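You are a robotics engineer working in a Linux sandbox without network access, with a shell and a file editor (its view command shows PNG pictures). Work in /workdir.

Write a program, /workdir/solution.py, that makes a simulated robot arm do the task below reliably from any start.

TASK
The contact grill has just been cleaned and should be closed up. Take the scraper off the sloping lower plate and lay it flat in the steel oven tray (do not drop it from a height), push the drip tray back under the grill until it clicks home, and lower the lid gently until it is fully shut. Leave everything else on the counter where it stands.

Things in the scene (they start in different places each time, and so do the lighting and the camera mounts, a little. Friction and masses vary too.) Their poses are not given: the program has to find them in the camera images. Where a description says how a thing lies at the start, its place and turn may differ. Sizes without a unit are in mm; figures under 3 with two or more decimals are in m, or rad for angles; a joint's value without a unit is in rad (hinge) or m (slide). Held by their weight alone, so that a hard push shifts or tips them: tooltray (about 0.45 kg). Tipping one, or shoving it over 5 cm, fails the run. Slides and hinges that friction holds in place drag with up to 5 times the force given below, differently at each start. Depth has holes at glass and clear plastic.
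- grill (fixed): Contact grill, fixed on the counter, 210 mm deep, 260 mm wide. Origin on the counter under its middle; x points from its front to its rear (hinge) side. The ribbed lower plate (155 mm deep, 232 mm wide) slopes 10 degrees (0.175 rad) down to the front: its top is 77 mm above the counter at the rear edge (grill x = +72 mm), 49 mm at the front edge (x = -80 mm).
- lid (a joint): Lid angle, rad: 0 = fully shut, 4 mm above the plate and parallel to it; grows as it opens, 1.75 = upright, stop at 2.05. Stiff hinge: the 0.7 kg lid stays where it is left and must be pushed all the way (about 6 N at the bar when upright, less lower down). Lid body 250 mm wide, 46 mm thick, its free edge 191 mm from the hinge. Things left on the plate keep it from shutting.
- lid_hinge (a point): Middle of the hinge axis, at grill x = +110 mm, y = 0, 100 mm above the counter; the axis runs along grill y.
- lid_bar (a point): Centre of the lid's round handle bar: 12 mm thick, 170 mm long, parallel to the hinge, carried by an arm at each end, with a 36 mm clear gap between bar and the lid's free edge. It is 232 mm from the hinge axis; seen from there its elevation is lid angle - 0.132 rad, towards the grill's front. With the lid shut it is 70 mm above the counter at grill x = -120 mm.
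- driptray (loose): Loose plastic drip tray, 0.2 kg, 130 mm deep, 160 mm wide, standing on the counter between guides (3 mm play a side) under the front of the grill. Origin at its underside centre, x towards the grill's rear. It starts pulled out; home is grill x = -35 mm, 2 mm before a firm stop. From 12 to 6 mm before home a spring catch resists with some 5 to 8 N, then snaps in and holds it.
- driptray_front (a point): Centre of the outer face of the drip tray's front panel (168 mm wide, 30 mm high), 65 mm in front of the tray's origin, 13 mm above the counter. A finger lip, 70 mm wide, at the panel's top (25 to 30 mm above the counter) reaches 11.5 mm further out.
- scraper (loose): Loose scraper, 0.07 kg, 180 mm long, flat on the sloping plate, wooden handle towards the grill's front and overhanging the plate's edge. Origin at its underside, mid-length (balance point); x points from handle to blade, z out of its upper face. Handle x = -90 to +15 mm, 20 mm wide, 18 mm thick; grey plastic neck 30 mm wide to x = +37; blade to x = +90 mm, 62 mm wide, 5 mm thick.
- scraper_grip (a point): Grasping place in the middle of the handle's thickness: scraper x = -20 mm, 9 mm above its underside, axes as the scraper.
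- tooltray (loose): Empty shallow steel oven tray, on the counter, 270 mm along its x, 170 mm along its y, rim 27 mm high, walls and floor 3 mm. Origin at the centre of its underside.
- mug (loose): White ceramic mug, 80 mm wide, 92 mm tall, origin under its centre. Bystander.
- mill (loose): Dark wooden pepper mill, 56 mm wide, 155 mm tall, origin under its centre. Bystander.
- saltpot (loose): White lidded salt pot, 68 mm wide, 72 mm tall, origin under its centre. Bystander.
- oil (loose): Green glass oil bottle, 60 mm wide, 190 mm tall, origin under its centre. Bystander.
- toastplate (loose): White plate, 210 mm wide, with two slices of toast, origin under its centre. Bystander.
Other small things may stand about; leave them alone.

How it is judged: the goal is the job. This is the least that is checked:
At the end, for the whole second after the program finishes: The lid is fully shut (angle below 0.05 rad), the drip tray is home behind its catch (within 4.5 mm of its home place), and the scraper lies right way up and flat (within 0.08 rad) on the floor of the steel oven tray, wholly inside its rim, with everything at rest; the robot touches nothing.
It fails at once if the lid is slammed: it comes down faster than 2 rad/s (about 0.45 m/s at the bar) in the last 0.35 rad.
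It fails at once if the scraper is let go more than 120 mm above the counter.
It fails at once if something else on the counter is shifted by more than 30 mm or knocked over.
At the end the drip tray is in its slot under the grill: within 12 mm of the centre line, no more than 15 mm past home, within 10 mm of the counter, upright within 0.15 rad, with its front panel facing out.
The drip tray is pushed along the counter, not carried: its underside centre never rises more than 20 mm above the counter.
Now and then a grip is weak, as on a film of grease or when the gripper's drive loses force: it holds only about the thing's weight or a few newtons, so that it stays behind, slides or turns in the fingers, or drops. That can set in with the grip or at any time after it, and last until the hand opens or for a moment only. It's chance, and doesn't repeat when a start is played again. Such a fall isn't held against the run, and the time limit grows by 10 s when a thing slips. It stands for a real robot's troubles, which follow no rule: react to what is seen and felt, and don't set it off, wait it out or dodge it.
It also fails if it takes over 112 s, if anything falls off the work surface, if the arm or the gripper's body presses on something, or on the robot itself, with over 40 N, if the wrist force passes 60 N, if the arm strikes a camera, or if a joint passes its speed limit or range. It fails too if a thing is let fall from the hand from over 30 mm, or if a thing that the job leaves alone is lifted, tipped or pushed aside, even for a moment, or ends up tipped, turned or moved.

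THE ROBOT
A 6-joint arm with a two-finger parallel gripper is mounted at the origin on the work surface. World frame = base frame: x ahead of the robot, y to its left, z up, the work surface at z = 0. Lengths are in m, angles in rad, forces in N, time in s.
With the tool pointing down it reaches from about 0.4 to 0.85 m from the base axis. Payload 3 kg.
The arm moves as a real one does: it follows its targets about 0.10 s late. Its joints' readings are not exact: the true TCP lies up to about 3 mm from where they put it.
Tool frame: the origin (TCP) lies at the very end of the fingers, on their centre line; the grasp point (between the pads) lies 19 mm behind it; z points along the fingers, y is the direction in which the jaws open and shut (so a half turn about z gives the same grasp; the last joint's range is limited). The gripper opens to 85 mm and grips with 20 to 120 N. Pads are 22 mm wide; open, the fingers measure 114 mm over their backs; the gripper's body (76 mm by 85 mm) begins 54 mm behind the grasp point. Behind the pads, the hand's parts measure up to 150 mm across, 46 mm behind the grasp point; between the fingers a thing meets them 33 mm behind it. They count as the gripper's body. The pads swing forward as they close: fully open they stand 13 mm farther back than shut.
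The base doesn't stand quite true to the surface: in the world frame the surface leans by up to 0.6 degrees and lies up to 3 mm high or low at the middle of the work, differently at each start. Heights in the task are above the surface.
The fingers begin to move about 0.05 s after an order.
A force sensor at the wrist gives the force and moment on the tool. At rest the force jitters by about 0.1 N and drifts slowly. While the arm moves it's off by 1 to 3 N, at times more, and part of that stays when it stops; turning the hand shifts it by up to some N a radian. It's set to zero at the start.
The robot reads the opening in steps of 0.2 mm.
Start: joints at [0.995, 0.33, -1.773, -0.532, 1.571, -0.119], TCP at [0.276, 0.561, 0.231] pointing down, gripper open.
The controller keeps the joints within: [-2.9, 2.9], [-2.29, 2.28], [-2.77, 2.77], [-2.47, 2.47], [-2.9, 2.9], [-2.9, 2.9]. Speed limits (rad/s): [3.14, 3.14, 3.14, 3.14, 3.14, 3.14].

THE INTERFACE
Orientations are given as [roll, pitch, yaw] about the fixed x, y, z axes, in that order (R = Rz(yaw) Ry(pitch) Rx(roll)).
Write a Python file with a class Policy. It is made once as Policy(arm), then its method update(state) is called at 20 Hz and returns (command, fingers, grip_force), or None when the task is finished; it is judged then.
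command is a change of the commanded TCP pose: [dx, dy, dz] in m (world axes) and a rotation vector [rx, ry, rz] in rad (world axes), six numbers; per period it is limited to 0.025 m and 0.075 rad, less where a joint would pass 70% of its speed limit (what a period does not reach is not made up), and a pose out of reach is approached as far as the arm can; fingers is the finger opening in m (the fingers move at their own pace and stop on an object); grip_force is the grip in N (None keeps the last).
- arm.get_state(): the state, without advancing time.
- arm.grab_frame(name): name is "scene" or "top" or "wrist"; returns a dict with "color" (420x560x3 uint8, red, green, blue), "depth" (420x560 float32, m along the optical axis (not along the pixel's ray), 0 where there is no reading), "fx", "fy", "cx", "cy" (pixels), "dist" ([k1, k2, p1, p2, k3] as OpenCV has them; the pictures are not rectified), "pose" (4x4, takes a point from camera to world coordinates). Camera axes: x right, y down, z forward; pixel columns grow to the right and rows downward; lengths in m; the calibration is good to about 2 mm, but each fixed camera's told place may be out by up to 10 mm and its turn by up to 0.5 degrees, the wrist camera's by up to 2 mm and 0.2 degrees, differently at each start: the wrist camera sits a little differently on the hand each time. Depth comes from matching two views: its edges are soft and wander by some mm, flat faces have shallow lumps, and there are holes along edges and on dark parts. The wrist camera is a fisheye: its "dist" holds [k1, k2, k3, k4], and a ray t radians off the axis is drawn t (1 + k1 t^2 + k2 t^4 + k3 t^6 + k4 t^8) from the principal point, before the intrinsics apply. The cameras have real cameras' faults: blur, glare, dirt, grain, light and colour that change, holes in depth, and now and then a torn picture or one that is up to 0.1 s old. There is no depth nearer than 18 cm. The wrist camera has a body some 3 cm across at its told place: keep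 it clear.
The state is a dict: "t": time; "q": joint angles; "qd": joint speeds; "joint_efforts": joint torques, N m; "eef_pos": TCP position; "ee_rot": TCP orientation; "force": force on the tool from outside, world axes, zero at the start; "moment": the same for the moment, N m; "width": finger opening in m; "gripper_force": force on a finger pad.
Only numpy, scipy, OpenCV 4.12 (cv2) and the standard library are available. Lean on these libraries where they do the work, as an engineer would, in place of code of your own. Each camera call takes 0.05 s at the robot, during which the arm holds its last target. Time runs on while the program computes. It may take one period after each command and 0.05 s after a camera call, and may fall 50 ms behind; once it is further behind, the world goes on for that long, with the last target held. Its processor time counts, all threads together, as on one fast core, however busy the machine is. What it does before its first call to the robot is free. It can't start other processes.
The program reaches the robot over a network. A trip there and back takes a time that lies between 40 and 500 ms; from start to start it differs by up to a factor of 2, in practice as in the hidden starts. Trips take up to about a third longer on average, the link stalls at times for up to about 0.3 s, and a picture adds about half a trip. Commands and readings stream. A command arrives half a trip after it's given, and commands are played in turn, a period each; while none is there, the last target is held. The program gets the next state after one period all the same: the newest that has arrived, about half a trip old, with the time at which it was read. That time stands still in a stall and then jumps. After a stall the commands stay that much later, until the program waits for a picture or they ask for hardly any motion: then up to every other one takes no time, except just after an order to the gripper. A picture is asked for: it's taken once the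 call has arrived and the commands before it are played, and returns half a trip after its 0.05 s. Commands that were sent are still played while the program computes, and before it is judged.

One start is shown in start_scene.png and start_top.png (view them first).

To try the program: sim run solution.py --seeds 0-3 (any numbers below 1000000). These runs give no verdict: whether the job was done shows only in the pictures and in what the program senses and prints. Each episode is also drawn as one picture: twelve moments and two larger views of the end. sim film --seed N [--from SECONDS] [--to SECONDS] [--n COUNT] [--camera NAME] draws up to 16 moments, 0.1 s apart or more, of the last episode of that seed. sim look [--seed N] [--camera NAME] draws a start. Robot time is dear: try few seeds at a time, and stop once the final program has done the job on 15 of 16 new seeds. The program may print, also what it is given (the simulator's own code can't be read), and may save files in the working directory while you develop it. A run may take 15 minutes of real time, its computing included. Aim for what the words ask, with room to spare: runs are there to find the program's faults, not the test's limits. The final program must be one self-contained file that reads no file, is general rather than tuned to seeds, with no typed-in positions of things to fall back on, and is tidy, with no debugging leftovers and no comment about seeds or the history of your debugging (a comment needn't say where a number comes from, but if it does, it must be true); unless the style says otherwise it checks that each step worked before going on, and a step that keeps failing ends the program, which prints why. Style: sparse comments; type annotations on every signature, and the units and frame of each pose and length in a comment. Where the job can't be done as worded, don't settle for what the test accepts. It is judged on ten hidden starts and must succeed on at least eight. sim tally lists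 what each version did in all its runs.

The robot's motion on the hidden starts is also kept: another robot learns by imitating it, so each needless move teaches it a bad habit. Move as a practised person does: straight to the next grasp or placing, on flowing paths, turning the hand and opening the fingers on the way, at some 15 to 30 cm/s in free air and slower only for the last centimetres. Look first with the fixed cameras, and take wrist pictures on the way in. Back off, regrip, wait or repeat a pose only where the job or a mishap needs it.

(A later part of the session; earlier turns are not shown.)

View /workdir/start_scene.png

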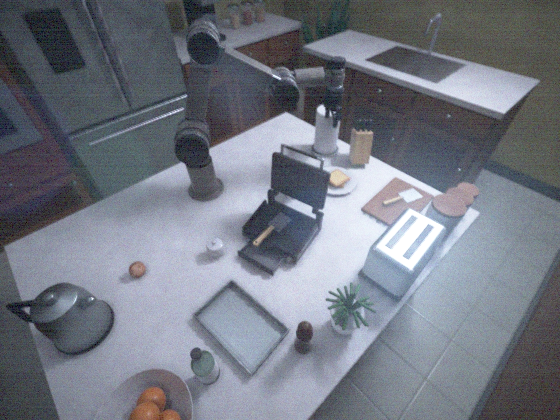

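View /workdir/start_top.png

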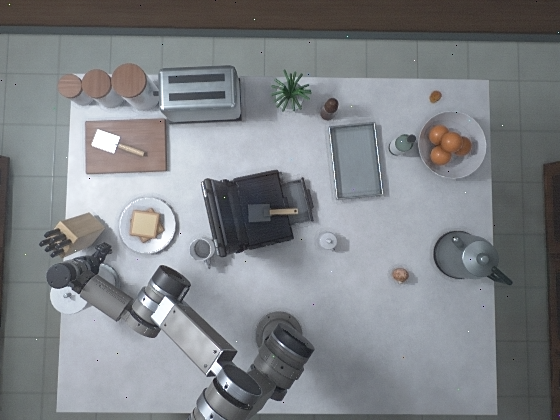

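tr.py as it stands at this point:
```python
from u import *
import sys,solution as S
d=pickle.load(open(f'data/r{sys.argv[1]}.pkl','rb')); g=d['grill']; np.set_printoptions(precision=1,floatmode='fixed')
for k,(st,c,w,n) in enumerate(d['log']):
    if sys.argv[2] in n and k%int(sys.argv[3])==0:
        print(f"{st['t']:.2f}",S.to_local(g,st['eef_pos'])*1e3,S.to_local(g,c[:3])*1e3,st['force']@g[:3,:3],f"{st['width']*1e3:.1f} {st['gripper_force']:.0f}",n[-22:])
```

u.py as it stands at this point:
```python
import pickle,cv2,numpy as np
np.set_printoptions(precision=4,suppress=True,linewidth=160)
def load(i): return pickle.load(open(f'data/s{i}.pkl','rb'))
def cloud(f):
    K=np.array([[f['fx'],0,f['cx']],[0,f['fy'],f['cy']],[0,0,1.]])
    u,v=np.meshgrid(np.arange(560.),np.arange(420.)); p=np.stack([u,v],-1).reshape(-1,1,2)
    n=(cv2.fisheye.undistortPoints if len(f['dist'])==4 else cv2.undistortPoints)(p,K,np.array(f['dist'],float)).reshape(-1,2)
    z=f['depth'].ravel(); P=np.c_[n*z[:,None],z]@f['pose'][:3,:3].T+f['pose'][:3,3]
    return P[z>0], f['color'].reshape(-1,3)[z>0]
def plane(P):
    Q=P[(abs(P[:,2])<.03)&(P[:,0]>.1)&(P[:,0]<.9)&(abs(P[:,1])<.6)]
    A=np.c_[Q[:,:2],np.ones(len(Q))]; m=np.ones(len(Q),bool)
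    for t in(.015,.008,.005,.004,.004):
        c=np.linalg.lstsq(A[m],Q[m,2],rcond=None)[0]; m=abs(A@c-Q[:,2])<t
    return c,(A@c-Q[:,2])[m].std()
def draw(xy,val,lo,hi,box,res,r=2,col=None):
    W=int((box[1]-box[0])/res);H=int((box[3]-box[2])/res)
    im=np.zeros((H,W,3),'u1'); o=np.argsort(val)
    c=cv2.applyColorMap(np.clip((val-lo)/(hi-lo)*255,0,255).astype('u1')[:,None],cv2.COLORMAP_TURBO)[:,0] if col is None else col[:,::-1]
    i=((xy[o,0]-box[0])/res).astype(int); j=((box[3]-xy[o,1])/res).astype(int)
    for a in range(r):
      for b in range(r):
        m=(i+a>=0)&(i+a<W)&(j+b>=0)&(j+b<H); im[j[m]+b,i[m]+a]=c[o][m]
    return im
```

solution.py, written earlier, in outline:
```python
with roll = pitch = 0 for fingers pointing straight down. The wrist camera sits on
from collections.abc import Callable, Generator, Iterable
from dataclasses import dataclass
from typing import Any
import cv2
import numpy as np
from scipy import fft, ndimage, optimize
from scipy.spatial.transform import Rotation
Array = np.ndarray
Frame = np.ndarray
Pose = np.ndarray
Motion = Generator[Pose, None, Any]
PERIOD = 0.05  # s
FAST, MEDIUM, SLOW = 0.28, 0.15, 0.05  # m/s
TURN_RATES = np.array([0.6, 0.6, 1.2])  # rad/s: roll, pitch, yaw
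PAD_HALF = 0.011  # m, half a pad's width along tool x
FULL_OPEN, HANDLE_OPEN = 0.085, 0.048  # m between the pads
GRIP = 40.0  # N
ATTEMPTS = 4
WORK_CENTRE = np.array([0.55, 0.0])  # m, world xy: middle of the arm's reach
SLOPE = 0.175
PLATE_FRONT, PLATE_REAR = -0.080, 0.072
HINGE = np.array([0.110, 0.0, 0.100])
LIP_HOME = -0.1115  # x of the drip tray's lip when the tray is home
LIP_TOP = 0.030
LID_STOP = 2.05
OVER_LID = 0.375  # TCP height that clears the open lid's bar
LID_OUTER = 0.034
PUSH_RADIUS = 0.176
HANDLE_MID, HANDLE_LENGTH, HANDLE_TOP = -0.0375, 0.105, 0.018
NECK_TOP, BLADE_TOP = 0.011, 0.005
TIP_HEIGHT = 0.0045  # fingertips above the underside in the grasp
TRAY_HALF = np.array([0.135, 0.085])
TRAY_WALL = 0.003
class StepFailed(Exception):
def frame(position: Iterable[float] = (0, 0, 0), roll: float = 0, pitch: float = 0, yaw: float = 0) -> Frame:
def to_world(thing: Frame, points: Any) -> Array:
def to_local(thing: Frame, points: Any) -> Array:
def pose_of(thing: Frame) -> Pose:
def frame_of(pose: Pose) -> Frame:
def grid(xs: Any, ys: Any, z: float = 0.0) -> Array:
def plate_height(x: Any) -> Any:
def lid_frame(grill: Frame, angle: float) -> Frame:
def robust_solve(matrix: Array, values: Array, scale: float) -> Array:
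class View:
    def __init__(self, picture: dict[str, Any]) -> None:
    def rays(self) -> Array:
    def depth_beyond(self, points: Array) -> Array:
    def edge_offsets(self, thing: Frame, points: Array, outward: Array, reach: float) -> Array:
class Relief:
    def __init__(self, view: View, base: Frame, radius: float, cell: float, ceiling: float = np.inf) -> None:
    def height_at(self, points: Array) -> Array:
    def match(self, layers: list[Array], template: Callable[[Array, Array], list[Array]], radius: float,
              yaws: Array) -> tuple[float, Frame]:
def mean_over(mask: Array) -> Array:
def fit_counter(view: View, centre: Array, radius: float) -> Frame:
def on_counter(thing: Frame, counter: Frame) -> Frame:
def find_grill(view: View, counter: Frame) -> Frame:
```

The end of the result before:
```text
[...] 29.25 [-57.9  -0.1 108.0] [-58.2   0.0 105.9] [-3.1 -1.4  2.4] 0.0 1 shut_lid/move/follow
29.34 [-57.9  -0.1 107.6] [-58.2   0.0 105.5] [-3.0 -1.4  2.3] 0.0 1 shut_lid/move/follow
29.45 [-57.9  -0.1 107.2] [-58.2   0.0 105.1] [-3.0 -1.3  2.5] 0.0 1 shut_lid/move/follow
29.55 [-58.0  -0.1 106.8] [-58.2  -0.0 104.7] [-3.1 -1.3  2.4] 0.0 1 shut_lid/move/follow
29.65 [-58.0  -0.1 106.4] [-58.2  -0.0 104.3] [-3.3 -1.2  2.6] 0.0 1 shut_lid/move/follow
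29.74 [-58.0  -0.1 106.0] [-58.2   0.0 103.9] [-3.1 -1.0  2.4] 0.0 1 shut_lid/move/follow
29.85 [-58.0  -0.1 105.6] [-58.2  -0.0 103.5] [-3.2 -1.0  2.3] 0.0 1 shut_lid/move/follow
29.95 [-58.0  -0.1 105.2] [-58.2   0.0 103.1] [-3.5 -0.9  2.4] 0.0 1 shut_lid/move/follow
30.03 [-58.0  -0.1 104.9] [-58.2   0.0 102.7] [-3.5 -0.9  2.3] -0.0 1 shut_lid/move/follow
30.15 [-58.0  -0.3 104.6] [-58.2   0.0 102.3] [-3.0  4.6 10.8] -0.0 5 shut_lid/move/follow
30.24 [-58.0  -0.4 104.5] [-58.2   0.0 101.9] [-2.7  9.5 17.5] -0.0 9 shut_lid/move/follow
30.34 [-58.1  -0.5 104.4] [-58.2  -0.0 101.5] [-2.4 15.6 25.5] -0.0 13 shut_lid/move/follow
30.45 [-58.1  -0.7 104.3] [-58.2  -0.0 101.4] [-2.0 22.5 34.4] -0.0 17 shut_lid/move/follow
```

```bash
cd /workdir; for s in 0 10; do python tr.py $s push_drip 2 | tail -n 26;  python tr.py $s shut_lid 5 | tail -n 34; done; python tr.py 0 stow 2 | sed -n '8,70p'
python - <<'E'
from u import *
import solution as S
for s in (0,2,10):
    d=pickle.load(open(f'data/r{s}.pkl','rb')); g=d['grill']; v=S.View(d['fr'][2])
    x,y,z=S.to_local(g,v.points).T
    m=(abs(y)>.06)&(abs(y)<.1)&(y>0)
    print([ (int(a*1e3),round(1e3*np.median(z[m&(abs(x-a)<.001)]-S.plate_height(a)),1).item()) for a in np.r_[np.arange(-.09,-.06,.003),0,np.arange(.06,.085,.003)] if (m&(abs(x-a)<.001)).any()])
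    q=np.array([l[0]['q'] for l in d['log']]);qd=np.array([l[0]['qd'] for l in d['log']]); k=abs(qd).max(1).argmax(); print(q.min(0),q.max(0),d['log'][k][0]['t'],d['log'][k][3],q[k],qd[k])
E
```

```text
16.40 [-138.5    0.3   13.5] [-133.3   -0.0   14.0] [-0.6  0.9 -0.3] 0.0 0 _drip_tray/move/follow
16.50 [-135.8    0.2   13.9] [-132.5    0.0   14.0] [-0.1  0.2 -0.6] 0.0 0 _drip_tray/move/follow
16.62 [-134.4    0.1   14.2] [-131.7   -0.0   14.0] [-0.2  0.3 -0.7] 0.0 0 _drip_tray/move/follow
16.71 [-134.0   -0.2   14.6] [-130.9    0.0   14.0] [-0.2  0.4 -0.4] 0.0 0 _drip_tray/move/follow
16.82 [-133.2   -0.3   14.7] [-130.1    0.0   14.0] [-0.3  0.2 -0.6] 0.0 0 _drip_tray/move/follow
16.90 [-132.5   -0.3   14.7] [-129.3    0.0   14.0] [-0.3 -0.0 -0.5] 0.0 0 _drip_tray/move/follow
17.02 [-131.6   -0.3   14.7] [-128.5    0.0   14.0] [-0.6  0.2 -0.5] 0.0 0 _drip_tray/move/follow
17.12 [-130.8   -0.3   14.7] [-127.7    0.0   14.0] [-0.4  0.2 -0.2] 0.0 0 _drip_tray/move/follow
17.22 [-130.0   -0.3   14.7] [-126.9    0.0   14.0] [-0.5  0.3 -0.6] 0.0 0 _drip_tray/move/follow
17.32 [-129.3   -0.3   14.7] [-126.1    0.0   14.0] [-2.7  0.2 -0.8] 0.0 1 _drip_tray/move/follow
17.42 [-129.0   -0.3   14.7] [-125.3   -0.0   14.0] [-5.6  0.2 -1.0] 0.0 3 _drip_tray/move/follow
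17.51 [-128.3   -0.3   14.7] [-124.5    0.0   14.0] [-5.6  0.2 -0.9] 0.0 3 _drip_tray/move/follow
17.61 [-127.5   -0.3   14.7] [-123.7    0.0   14.0] [-4.9  0.5 -0.9] 0.0 2 _drip_tray/move/follow
17.72 [-126.4   -0.3   14.7] [-122.9    0.0   14.0] [-4.2  0.9 -0.6] 0.0 2 _drip_tray/move/follow
17.82 [-125.4   -0.3   14.7] [-122.1    0.0   14.0] [-3.8  0.5 -0.3] 0.0 2 _drip_tray/move/follow
17.91 [-124.5   -0.3   14.7] [-121.3   -0.0   14.0] [-2.8  0.5 -0.4] 0.0 1 _drip_tray/move/follow
18.02 [-123.5   -0.3   14.7] [-120.5   -0.0   14.0] [-2.3  0.5 -0.2] 0.0 1 _drip_tray/move/follow
18.12 [-122.7   -0.3   14.7] [-119.7    0.0   14.0] [-1.7  0.1 -0.0] 0.0 1 _drip_tray/move/follow
18.19 [-122.0   -0.2   14.7] [-118.9   -0.0   14.0] [-1.7  0.3 -0.1] 0.0 1 _drip_tray/move/follow
18.31 [-121.1   -0.3   14.7] [-118.1    0.0   14.0] [-1.0  0.2  0.2] 0.0 0 _drip_tray/move/follow
18.42 [-120.2   -0.2   14.6] [-117.3    0.0   14.0] [-0.7  0.4  0.1] 0.0 0 _drip_tray/move/follow
18.50 [-119.5   -0.2   14.6] [-116.5   -0.0   14.0] [-0.3  0.3  0.1] 0.0 0 _drip_tray/move/follow
18.62 [-118.7   -0.2   14.6] [-115.7    0.0   14.0] [-0.1  0.4  0.1] 0.0 0 _drip_tray/move/follow
18.69 [-118.1   -0.2   14.6] [-115.0    0.0   14.0] [-0.5  0.4 -0.0] 0.0 0 _drip_tray/move/follow
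18.82 [-117.2   -0.2   14.6] [-114.6    0.0   14.0] [-0.3  0.5  0.0] 0.0 0 _drip_tray/move/follow
18.90 [-116.7   -0.2   14.6] [-114.5    0.0   14.0] [-4.2 -1.3 -0.2] 0.0 2 _drip_tray/move/follow
23.91 [195.6  -1.1 250.8] [195.0  -0.0 253.5] [-0.5  0.2 -0.7] 0.0 0 shut_lid/move/follow
24.06 [195.0  -0.2 247.3] [188.2   0.0 256.7] [-0.3  0.3 -2.2] 0.0 0 shut_lid/move/follow
24.41 [191.0   0.2 255.2] [180.8  -0.0 259.9] [-0.5  0.4 -0.6] 0.0 0 shut_lid/move/follow
24.66 [186.3   0.1 256.9] [163.4  -0.0 265.7] [ 6.4 -1.0 -5.4] 0.0 4 shut_lid/move/follow
24.91 [179.2   0.2 259.7] [139.1  -0.0 270.8] [ 5.7 -0.8 -7.4] 0.0 3 shut_lid/move/follow
25.16 [167.1   0.4 263.8] [114.2   0.0 272.4] [ 5.3 -0.3 -7.3] -0.0 3 shut_lid/move/follow
25.40 [145.2   0.4 270.0] [ 89.3  -0.0 270.5] [ 6.1  2.0 -5.5] 0.0 3 shut_lid/move/follow
25.66 [119.7   0.3 273.5] [ 65.0  -0.0 265.1] [ 6.4  2.5 -4.5] 0.0 3 shut_lid/move/follow
25.91 [ 94.7   0.1 273.3] [ 41.6  -0.0 256.2] [ 6.0  2.0 -2.8] 0.0 2 shut_lid/move/follow
26.16 [ 70.1  -0.0 269.4] [ 19.9  -0.0 244.0] [ 4.7  1.4 -2.8] 0.0 2 shut_lid/move/follow
26.41 [ 46.1  -0.2 262.1] [  0.0  -0.0 228.9] [ 4.5  1.7 -0.9] 0.0 2 shut_lid/move/follow
26.66 [ 23.6  -0.3 251.4] [-17.4  -0.0 211.0] [5.3 2.4 0.2] 0.0 2 shut_lid/move/follow
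26.91 [  2.7  -0.4 237.6] [-32.1  -0.0 190.9] [4.3 2.3 0.0] 0.0 1 shut_lid/move/follow
27.16 [-15.8  -0.7 222.3] [-43.7  -0.0 168.8] [2.7 0.8 0.6] 0.0 1 shut_lid/move/follow
27.41 [-31.8  -1.3 207.6] [-51.8  -0.0 145.9] [1.6 2.2 1.8] 0.0 1 shut_lid/move/follow
27.65 [-44.9  -1.5 187.1] [-55.4  -0.0 131.2] [-1.0  3.0  3.1] 0.0 1 shut_lid/move/follow
27.91 [-55.4  -1.9 163.5] [-56.9   0.0 121.3] [-2.1  0.9  2.6] 0.0 1 shut_lid/move/follow
28.15 [-60.6  -1.5 141.9] [-57.8  -0.0 112.3] [-1.5 -1.1  1.3] -0.0 1 shut_lid/move/follow
28.41 [-62.6  -1.0 128.2] [-58.0  -0.0 109.4] [-2.3 -0.5  2.6] -0.0 1 shut_lid/move/follow
28.42 [-62.6  -1.0 127.9] [-58.0  -0.0 108.4] [-2.1 -0.0  2.7] -0.0 1 shut_lid/move/follow
28.91 [-64.1  -0.7 112.5] [-58.1  -0.0 107.4] [-2.0  0.1  2.1] 0.0 1 shut_lid/move/follow
29.15 [-64.2  -0.7 111.3] [-58.1   0.0 106.4] [-2.7  0.1  2.1] 0.0 1 shut_lid/move/follow
29.38 [-64.1  -0.8 110.4] [-58.2   0.0 105.4] [-2.5  0.2  2.0] 0.0 1 shut_lid/move/follow
29.65 [-64.2  -0.7 109.3] [-58.2   0.0 104.4] [-2.4  0.3  1.6] 0.0 1 shut_lid/move/follow
29.91 [-64.3  -0.8 108.3] [-58.2  -0.0 103.4] [-2.4  0.4  1.8] 0.0 1 shut_lid/move/follow
30.15 [-64.2  -0.8 107.4] [-58.2  -0.0 102.4] [-2.4  0.5  2.2] -0.0 1 shut_lid/move/follow
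30.41 [-64.3  -0.7 106.3] [-58.2   0.0 101.4] [-2.4  0.1  2.0] -0.0 1 shut_lid/move/follow
30.67 [-64.4  -0.8 105.3] [-58.3  -0.0 100.4] [-2.7  0.3  2.2] -0.0 1 shut_lid/move/follow
30.91 [-64.3  -0.7 104.3] [-58.3  -0.0  99.4] [-2.5  0.4  2.4] -0.0 1 shut_lid/move/follow
31.15 [-64.4  -0.7 103.3] [-58.2  -0.0  98.4] [-2.6  0.2  2.3] -0.0 1 shut_lid/move/follow
31.40 [-64.4  -0.8 102.4] [-58.2  -0.0  97.4] [-2.5  0.2  2.2] -0.0 1 shut_lid/move/follow
31.66 [-64.4  -0.8 101.3] [-58.2  -0.0  96.4] [-2.7  0.3  2.0] -0.0 1 shut_lid/move/follow
31.91 [-64.4  -0.9 100.6] [-58.2  -0.0  95.4] [-3.2  5.2  8.8] -0.0 5 shut_lid/move/follow
32.16 [-64.4  -1.2 100.3] [-58.2  -0.0  94.6] [-3.4 18.6 24.1] -0.0 12 shut_lid/move/follow
16.22 [-136.1    0.3   13.6] [-132.9   -0.0   14.0] [-1.4 -0.4  1.1] 0.0 1 _drip_tray/move/follow
16.31 [-134.9    0.3   13.6] [-132.1   -0.0   14.0] [-1.2  0.2  0.8] 0.0 1 _drip_tray/move/follow
16.41 [-134.0    0.3   13.6] [-131.3   -0.0   14.0] [-1.3 -0.0  0.8] 0.0 1 _drip_tray/move/follow
16.52 [-133.2    0.3   13.6] [-130.5   -0.0   14.0] [-1.4 -0.2  1.2] 0.0 1 _drip_tray/move/follow
16.61 [-132.5    0.3   13.6] [-129.7   -0.0   14.0] [-1.2  0.0  1.0] 0.0 1 _drip_tray/move/follow
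16.71 [-131.7    0.3   13.6] [-128.9    0.0   14.0] [-1.2  0.1  1.1] 0.0 1 _drip_tray/move/follow
16.81 [-130.9    0.2   13.8] [-128.1   -0.0   14.0] [-0.8  0.3 -0.6] 0.0 0 _drip_tray/move/follow
16.91 [-130.1    0.0   14.3] [-127.3   -0.0   14.0] [-1.1 -0.0 -0.3] 0.0 0 _drip_tray/move/follow
17.02 [-129.5   -0.1   14.4] [-126.5    0.0   14.0] [-3.6  0.1 -1.0] 0.0 1 _drip_tray/move/follow
17.12 [-129.0   -0.1   14.5] [-125.7    0.0   14.0] [-6.1  0.2 -1.1] 0.0 3 _drip_tray/move/follow
17.22 [-128.2   -0.1   14.5] [-124.9   -0.0   14.0] [-5.6  0.2 -1.1] 0.0 3 _drip_tray/move/follow
17.32 [-127.4   -0.1   14.5] [-124.1    0.0   14.0] [-5.2  0.3 -1.1] 0.0 2 _drip_tray/move/follow
17.42 [-126.5   -0.1   14.5] [-123.3   -0.0   14.0] [-5.0  0.1 -0.9] 0.0 2 _drip_tray/move/follow
17.52 [-125.5   -0.0   14.5] [-122.5   -0.0   14.0] [-4.2 -0.0 -1.4] 0.0 2 _drip_tray/move/follow
17.62 [-124.5   -0.0   14.5] [-121.7   -0.0   14.0] [-3.7  0.1 -1.6] 0.0 2 _drip_tray/move/follow
17.72 [-123.7   -0.0   14.5] [-120.9   -0.0   14.0] [-3.0  0.2 -1.5] 0.0 1 _drip_tray/move/follow
17.81 [-122.9    0.1   14.5] [-120.1   -0.0   14.0] [-2.5 -0.1 -1.3] 0.0 1 _drip_tray/move/follow
17.92 [-122.0    0.1   14.5] [-119.3   -0.0   14.0] [-2.2 -0.2 -1.6] 0.0 1 _drip_tray/move/follow
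18.02 [-120.8    0.0   14.5] [-118.5   -0.0   14.0] [-1.4  0.1 -0.8] 0.0 0 _drip_tray/move/follow
18.12 [-120.0    0.1   14.5] [-117.7    0.0   14.0] [-0.9  0.2 -0.8] 0.0 0 _drip_tray/move/follow
18.21 [-119.3    0.1   14.5] [-116.9    0.0   14.0] [-0.8 -0.2 -0.3] 0.0 0 _drip_tray/move/follow
18.32 [-118.5    0.1   14.4] [-116.1    0.0   14.0] [-1.3  0.3 -0.2] 0.0 0 _drip_tray/move/follow
18.41 [-117.8    0.1   14.5] [-115.4   -0.0   14.0] [-1.0 -0.0 -0.0] 0.0 0 _drip_tray/move/follow
18.51 [-117.0    0.2   14.5] [-114.8   -0.0   14.0] [-2.8 -0.8 -0.1] 0.0 1 _drip_tray/move/follow
18.60 [-116.8    0.2   14.5] [-114.6   -0.0   14.0] [-8.9 -2.8 -1.0] 0.0 4 _drip_tray/move/follow
18.71 [-116.5    0.2   14.5] [-114.5   -0.0   14.0] [-13.4  -4.2  -0.9] 0.0 6 _drip_tray/move/follow
20.65 [-44.7   1.3 281.2] [ 15.1  -0.0 360.4] [-1.3 -0.6 -1.3] 0.0 0 shut_lid/move/follow
20.90 [ -5.0   1.1 339.2] [ 77.4  -0.0 375.0] [-1.3 -0.1 -0.7] 0.0 0 shut_lid/move/follow
21.17 [ 51.6   1.1 376.3] [147.4  -0.0 375.0] [-0.4 -0.0  0.3] 0.0 0 shut_lid/move/follow
21.41 [118.1   0.7 377.8] [200.7   0.0 368.4] [-0.3  0.8  0.5] 0.0 0 shut_lid/move/follow
21.67 [184.6   0.5 375.8] [194.7  -0.0 338.2] [1.6 0.2 0.1] 0.0 0 shut_lid/move/follow
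21.92 [196.4   0.6 354.0] [179.0  -0.0 304.1] [-1.1  0.4  1.2] 0.0 0 shut_lid/move/follow
22.17 [185.6   2.2 314.1] [164.9   0.0 273.5] [-0.9 -0.9 -0.3] 0.0 0 shut_lid/move/follow
22.42 [171.5   2.8 281.9] [161.7  -0.0 266.4] [-0.6 -0.1 -0.4] 0.0 0 shut_lid/move/follow
22.99 [162.0   0.0 268.3] [161.2  -0.0 266.5] [-0.4  0.3  0.2] 0.0 0 shut_lid/move/follow
23.24 [161.8  -0.1 268.1] [155.9   0.0 267.9] [-0.4  0.3  0.2] 0.0 0 shut_lid/move/follow
23.49 [157.6  -0.5 263.9] [148.5  -0.0 269.5] [-0.4  0.2 -0.5] 0.0 0 shut_lid/move/follow
23.75 [150.7  -0.6 268.6] [140.9   0.0 270.7] [-0.2 -0.2  0.0] 0.0 0 shut_lid/move/follow
23.99 [144.4  -0.2 270.5] [124.8  -0.0 272.2] [ 5.8 -4.4 -4.4] -0.0 3 shut_lid/move/follow
24.24 [133.0  -0.0 271.9] [100.1  -0.0 271.8] [ 6.1 -2.5 -2.3] -0.0 3 shut_lid/move/follow
24.50 [109.4   0.3 272.4] [ 75.4  -0.0 267.9] [ 4.9  1.5 -1.1] -0.0 3 shut_lid/move/follow
24.75 [ 84.7   0.6 269.5] [ 51.6  -0.0 260.4] [ 5.3  4.0 -0.5] 0.0 3 shut_lid/move/follow
24.99 [ 61.3   0.4 263.7] [ 29.1   0.0 249.7] [4.9 4.1 0.6] 0.0 2 shut_lid/move/follow
25.25 [ 37.4   0.3 253.9] [  8.4   0.0 235.8] [4.0 4.0 0.9] 0.0 2 shut_lid/move/follow
25.50 [ 15.9   0.1 241.2] [-10.1  -0.0 219.1] [3.4 3.3 2.3] 0.0 2 shut_lid/move/follow
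25.74 [ -2.9   0.1 226.2] [-26.0  -0.0 199.9] [2.9 2.5 0.7] 0.0 2 shut_lid/move/follow
26.00 [-20.2  -0.6 211.8] [-39.0   0.0 178.6] [3.4 1.4 1.8] 0.0 1 shut_lid/move/follow
26.25 [-34.7  -0.9 191.5] [-48.8  -0.0 155.7] [0.4 4.0 3.0] 0.0 2 shut_lid/move/follow
26.50 [-45.1  -1.0 171.3] [-54.4   0.0 136.0] [-1.3  1.9  2.7] 0.0 1 shut_lid/move/follow
26.75 [-50.8  -1.1 154.3] [-56.3  -0.0 125.3] [-3.8  0.6  4.4] 0.0 2 shut_lid/move/follow
26.99 [-55.2  -0.9 136.5] [-57.5  -0.0 115.5] [-3.9 -0.7  3.8] -0.0 2 shut_lid/move/follow
27.23 [-56.5  -0.5 125.1] [-58.0  -0.0 109.6] [-3.3 -2.0  3.3] 0.0 2 shut_lid/move/follow
27.50 [-57.5  -0.2 114.4] [-58.0   0.0 108.5] [-3.3 -2.4  3.2] 0.0 2 shut_lid/move/follow
27.74 [-57.8  -0.2 109.9] [-58.1  -0.0 107.5] [-3.2 -2.5  3.0] 0.0 2 shut_lid/move/follow
27.99 [-57.8  -0.2 108.9] [-58.1  -0.0 106.5] [-3.1 -2.4  3.1] 0.0 2 shut_lid/move/follow
28.24 [-57.9  -0.2 107.9] [-58.2   0.0 105.5] [-3.0 -2.6  3.2] 0.0 2 shut_lid/move/follow
28.50 [-58.0  -0.2 106.9] [-58.2  -0.0 104.5] [-2.8 -2.7  3.0] 0.0 2 shut_lid/move/follow
28.75 [-58.0  -0.2 105.9] [-58.2   0.0 103.5] [-3.0 -2.4  2.8] 0.0 2 shut_lid/move/follow
29.00 [-58.0  -0.3 104.9] [-58.2  -0.0 102.5] [-2.8 -1.1  5.5] 0.0 3 shut_lid/move/follow
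29.25 [-58.0  -0.6 104.6] [-58.2  -0.0 101.5] [-3.9 12.1 22.4] -0.0 11 shut_lid/move/follow
5.41 [-61.2 -16.8 215.9] [-44.2 -32.7 111.3] [ 0.7  1.1 -0.7] 48.0 0 ow_scraper/move/follow
5.51 [-56.9 -22.0 190.0] [-41.0 -34.2  93.6] [-0.8  0.5  0.7] 48.0 0 ow_scraper/move/follow
5.62 [-52.0 -28.1 161.7] [-38.8 -34.4  80.8] [0.4 0.7 0.3] 48.0 0 ow_scraper/move/follow
5.71 [-48.1 -32.6 138.0] [-37.2 -34.4  72.1] [-0.8 -0.9  0.6] 48.0 0 ow_scraper/move/follow
5.81 [-44.4 -36.0 115.4] [-36.2 -34.4  66.5] [ 0.2 -0.4 -0.1] 48.0 0 ow_scraper/move/follow
5.91 [-42.7 -37.7  97.6] [-35.5 -34.4  62.8] [-0.2 -0.4 -0.0] 48.0 0 ow_scraper/move/follow
6.00 [-42.4 -38.4  85.6] [-35.2 -34.4  60.9] [ 0.9 -0.4  0.2] 48.0 0 ow_scraper/move/follow
6.11 [-41.9 -37.7  75.1] [-35.1 -34.4  60.4] [ 0.2  0.1 -0.1] 48.0 0 ow_scraper/move/follow
6.21 [-39.6 -36.7  68.5] [-35.1 -34.4  60.4] [-0.3  0.2  0.1] 48.0 0 ow_scraper/hold/follow
6.31 [-37.5 -35.8  64.3] [-35.1 -34.4  60.4] [-0.0  0.4 -0.1] 48.0 0 ow_scraper/hold/follow
6.42 [-36.1 -35.3  62.0] [-35.1 -34.4  60.4] [ 0.2  0.3 -0.1] 48.0 0 ow_scraper/hold/follow
6.51 [-35.5 -35.0  61.4] [-35.1 -34.4  60.4] [-0.0  0.4  0.2] 48.0 0 ow_scraper/hold/follow
6.61 [-35.1 -34.9  61.2] [-35.1 -34.4  60.4] [0.2 0.1 0.1] 36.1 0 ow_scraper/hold/follow
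6.70 [-35.0 -34.8  61.2] [-35.1 -34.4  60.4] [0.2 0.1 0.1] 22.1 0 ow_scraper/hold/follow
6.81 [-35.0 -35.0  61.4] [-35.1 -34.4  61.2] [-0.6  0.1  2.6] 18.8 42 ow_scraper/move/follow
6.90 [-35.0 -35.0  61.4] [-35.0 -34.4  65.9] [-0.6  0.3  2.7] 18.8 42 ow_scraper/move/follow
7.01 [-35.0 -35.0  61.4] [-34.9 -34.4  76.2] [-0.5  0.2  2.7] 18.8 42 ow_scraper/move/follow
7.11 [-35.0 -35.0  61.4] [-36.0 -33.5  89.5] [-0.4  0.3  2.5] 18.8 42 ow_scraper/move/follow
7.21 [-35.0 -35.0  61.4] [-43.0 -28.4  99.3] [-0.5  0.3  2.6] 18.8 42 ow_scraper/move/follow
7.30 [-34.9 -34.0  62.8] [-58.7 -17.2 102.6] [-0.1  0.1 -1.8] 18.8 41 ow_scraper/move/follow
7.41 [-34.8 -32.7  73.2] [-80.2  -1.9 101.6] [ 0.4  0.4 -0.9] 18.8 41 ow_scraper/move/follow
7.50 [-34.7 -32.4  86.6] [-103.0   14.2   99.6] [ 0.5 -1.2  0.3] 18.8 41 ow_scraper/move/follow
7.61 [-37.0 -26.9  98.1] [-125.8   30.4   97.7] [ 1.3 -1.1  0.7] 18.8 41 ow_scraper/move/follow
7.71 [-51.2 -14.2  99.7] [-148.6   46.6   95.8] [ 1.6 -0.0 -0.4] 18.8 41 ow_scraper/move/follow
7.81 [-72.2   0.3  99.1] [-171.3   62.8   93.9] [ 1.0 -0.8 -0.8] 18.8 41 ow_scraper/move/follow
7.91 [-95.0  16.1  97.2] [-194.1   78.9   91.9] [1.6 0.2 0.4] 18.8 41 ow_scraper/move/follow
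8.01 [-117.9   32.0   95.3] [-216.9   95.1   90.0] [-0.6 -0.1 -0.9] 18.8 41 ow_scraper/move/follow
8.11 [-140.8   47.8   93.4] [-239.7  111.3   88.1] [-0.1 -0.4  0.1] 18.8 41 ow_scraper/move/follow
8.20 [-161.7   62.3   91.7] [-262.4  127.4   86.1] [ 0.3  0.4 -0.2] 18.8 41 ow_scraper/move/follow
8.32 [-188.4   80.8   89.5] [-283.5  142.4   83.3] [-0.7 -0.8 -0.5] 18.8 41 ow_scraper/move/follow
8.40 [-207.5   94.0   87.9] [-298.5  153.0   76.8] [-0.5 -0.9  0.3] 18.8 41 ow_scraper/move/follow
8.51 [-232.3  111.2   85.9] [-305.0  157.5   65.5] [ 1.1 -0.3 -0.8] 18.8 41 ow_scraper/move/follow
8.61 [-255.0  126.9   83.9] [-306.2  158.1   51.1] [-1.7 -1.1 -1.7] 18.8 41 ow_scraper/move/follow
8.68 [-270.9  137.8   81.8] [-306.4  158.1   36.8] [-1.7 -1.1 -1.2] 18.8 41 ow_scraper/move/follow
8.80 [-290.3  149.4   78.4] [-306.5  158.0   25.9] [-1.2 -1.2 -0.0] 18.8 41 ow_scraper/move/follow
8.91 [-298.3  154.2   67.4] [-306.5  158.0   20.7] [-1.9 -0.9 -0.1] 18.8 41 ow_scraper/move/follow
9.02 [-300.2  155.2   52.3] [-306.5  158.0   19.5] [-1.2 -0.8 -0.4] 18.8 41 ow_scraper/move/follow
9.10 [-300.4  155.3   40.5] [-306.5  158.0   19.5] [-1.1 -0.9 -1.0] 18.8 41 ow_scraper/move/follow
9.19 [-300.1  156.0   29.8] [-306.5  158.0   19.3] [-1.5 -1.5 -1.1] 18.8 41 ow_scraper/move/follow
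9.31 [-300.7  156.9   22.5] [-306.5  158.0   18.7] [-1.1 -1.2 -1.2] 18.8 41 ow_scraper/move/follow
9.41 [-302.3  157.9   20.4] [-306.5  158.0   17.7] [-0.8 -1.0 -0.6] 18.8 41 ow_scraper/move/follow
9.45 [-302.9  158.2   20.1] [-306.5  158.0   16.5] [-0.8 -1.1 -0.7] 18.8 41 ow_scraper/move/follow
9.61 [-304.5  158.9   19.3] [-306.5  158.0   15.3] [-1.0 -1.5 -0.5] 18.8 41 ow_scraper/move/follow
9.71 [-304.9  159.2   18.6] [-306.5  158.0   14.1] [-1.1 -1.2 -0.8] 18.8 41 ow_scraper/move/follow
9.81 [-305.4  159.0   17.9] [-306.5  158.0   12.9] [-1.2 -1.3 -0.6] 18.8 41 ow_scraper/move/follow
9.91 [-305.9  158.4   17.0] [-306.5  158.0   11.7] [-1.0 -1.1 -0.5] 18.8 41 ow_scraper/move/follow
10.00 [-306.1  158.3   16.0] [-306.5  158.0   10.5] [-1.0 -1.2 -0.6] 18.8 41 ow_scraper/move/follow
10.10 [-306.2  158.1   14.9] [-306.5  158.0    9.3] [-0.9 -1.2 -0.4] 18.8 41 ow_scraper/move/follow
10.19 [-306.2  158.0   13.8] [-306.5  158.0    8.1] [-0.5 -1.2 -0.4] 18.8 41 ow_scraper/move/follow
10.31 [-306.3  158.0   12.4] [-306.5  158.0    6.9] [-1.1 -1.3 -0.6] 18.8 41 ow_scraper/move/follow
10.40 [-306.3  158.0   11.4] [-306.5  158.0    5.7] [-0.7 -1.1 -0.5] 18.8 41 ow_scraper/move/follow
10.51 [-306.4  158.0   10.1] [-306.5  158.0    4.5] [-0.7 -1.2 -0.5] 18.8 41 ow_scraper/move/follow
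10.61 [-306.3  157.9    8.9] [-306.5  158.0    3.3] [-1.0 -1.1 -0.2] 18.8 41 ow_scraper/move/follow
10.71 [-306.7  157.3    8.4] [-306.5  158.0    3.3] [ 0.4  1.7 15.1] 18.8 43 ow_scraper/hold/follow
10.81 [-307.3  156.4    8.3] [-306.5  158.0    3.3] [ 1.4  4.7 30.3] 18.8 45 ow_scraper/hold/follow
10.91 [-307.8  155.4    8.2] [-306.5  158.0    3.3] [ 2.9  7.1 45.5] 18.8 47 ow_scraper/hold/follow
11.01 [-308.2  154.8    7.9] [-306.5  158.0    3.3] [-3.2 -4.8  7.3] 20.2 1 ow_scraper/hold/follow
11.11 [-307.7  155.7    5.9] [-306.5  158.0    4.1] [-1.1 -0.9 -0.4] 34.5 0 ow_scraper/move/follow
11.21 [-307.6  155.9    5.6] [-306.5  158.0    8.8] [-0.9 -1.0 -0.2] 47.6 0 ow_scraper/move/follow
11.31 [-307.6  155.9    5.5] [-306.4  158.1   19.1] [-1.0 -0.9 -0.3] 48.0 0 ow_scraper/move/follow
11.41 [-307.4  156.1    5.3] [-306.3  158.1   33.3] [-1.2 -1.3 -0.5] 48.0 0 ow_scraper/move/follow
11.51 [-307.0  156.9    4.3] [-306.1  158.2   48.3] [-0.9 -1.3 -0.3] 48.0 0 ow_scraper/move/follow
11.61 [-306.6  157.6    6.0] [-306.0  158.2   63.3] [-1.0 -0.9 -0.7] 48.0 0 ow_scraper/move/follow
[(-90, -37.1), (-87, -27.7), (-83, -19.4), (-80, -12.1), (-77, -6.4), (-74, -3.8), (-71, -3.8), (-68, -3.8), (-65, -3.7), (-62, -3.5), (0, -2.4), (60, -2.7), (63, -2.5), (66, -2.6), (69, -3.0), (72, -4.6), (75, -9.9), (78, -13.3), (81, -13.8), (84, -14.3)]
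[-0.7631 -0.1348 -2.3889 -1.5201  0.9109 -1.7917] [ 0.9951  0.9316 -0.1434  0.8596  1.7587 -0.119 ] 22.0667 shut_lid/move/follow [ 0.307   0.7817 -0.4064  0.6902  1.1243 -0.9517] [ 0.2565  1.1388  2.1855  1.3845 -0.2018  0.3616]
[(-90, -35.5), (-87, -25.9), (-83, -18.0), (-80, -10.9), (-77, -5.9), (-74, -3.7), (-71, -3.5), (-68, -3.7), (-65, -3.8), (-62, -4.2), (0, -2.5), (60, -2.0), (63, -1.9), (66, -1.7), (69, -2.0), (72, -3.6), (75, -8.5), (78, -12.0), (81, -13.0), (84, -13.6)]
[-0.774  -0.3009 -2.3827 -1.4597  0.9136 -1.9645] [ 0.995   0.7653 -1.0745  0.4753  1.7568 -0.119 ] 21.8833 shut_lid/move/follow [ 0.3401  0.2459 -1.2899  0.2982  1.1498 -0.983 ] [ 0.5024  0.738   1.1506  0.9143 -0.2511  0.6483]
[(-90, -41.8), (-87, -31.6), (-83, -19.2), (-80, -12.5), (-77, -6.7), (-74, -3.3), (-71, -3.1), (-68, -3.3), (-65, -3.0), (-62, -3.5), (0, -1.9), (60, -1.7), (63, -2.0), (66, -1.9), (69, -2.4), (72, -3.7), (75, -8.4), (78, -12.0), (81, -13.2), (84, -13.7)]
[-0.5097 -0.2127 -2.3165 -1.3839  0.985  -1.9172] [ 0.9952  0.844  -0.9348  0.5267  1.7541 -0.119 ] 21.5583 shut_lid/move/follow [ 0.3915  0.3426 -1.1435  0.3563  1.1659 -0.9755] [ 0.4923  0.8188  1.3295  1.0604 -0.3321  0.6514]
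```

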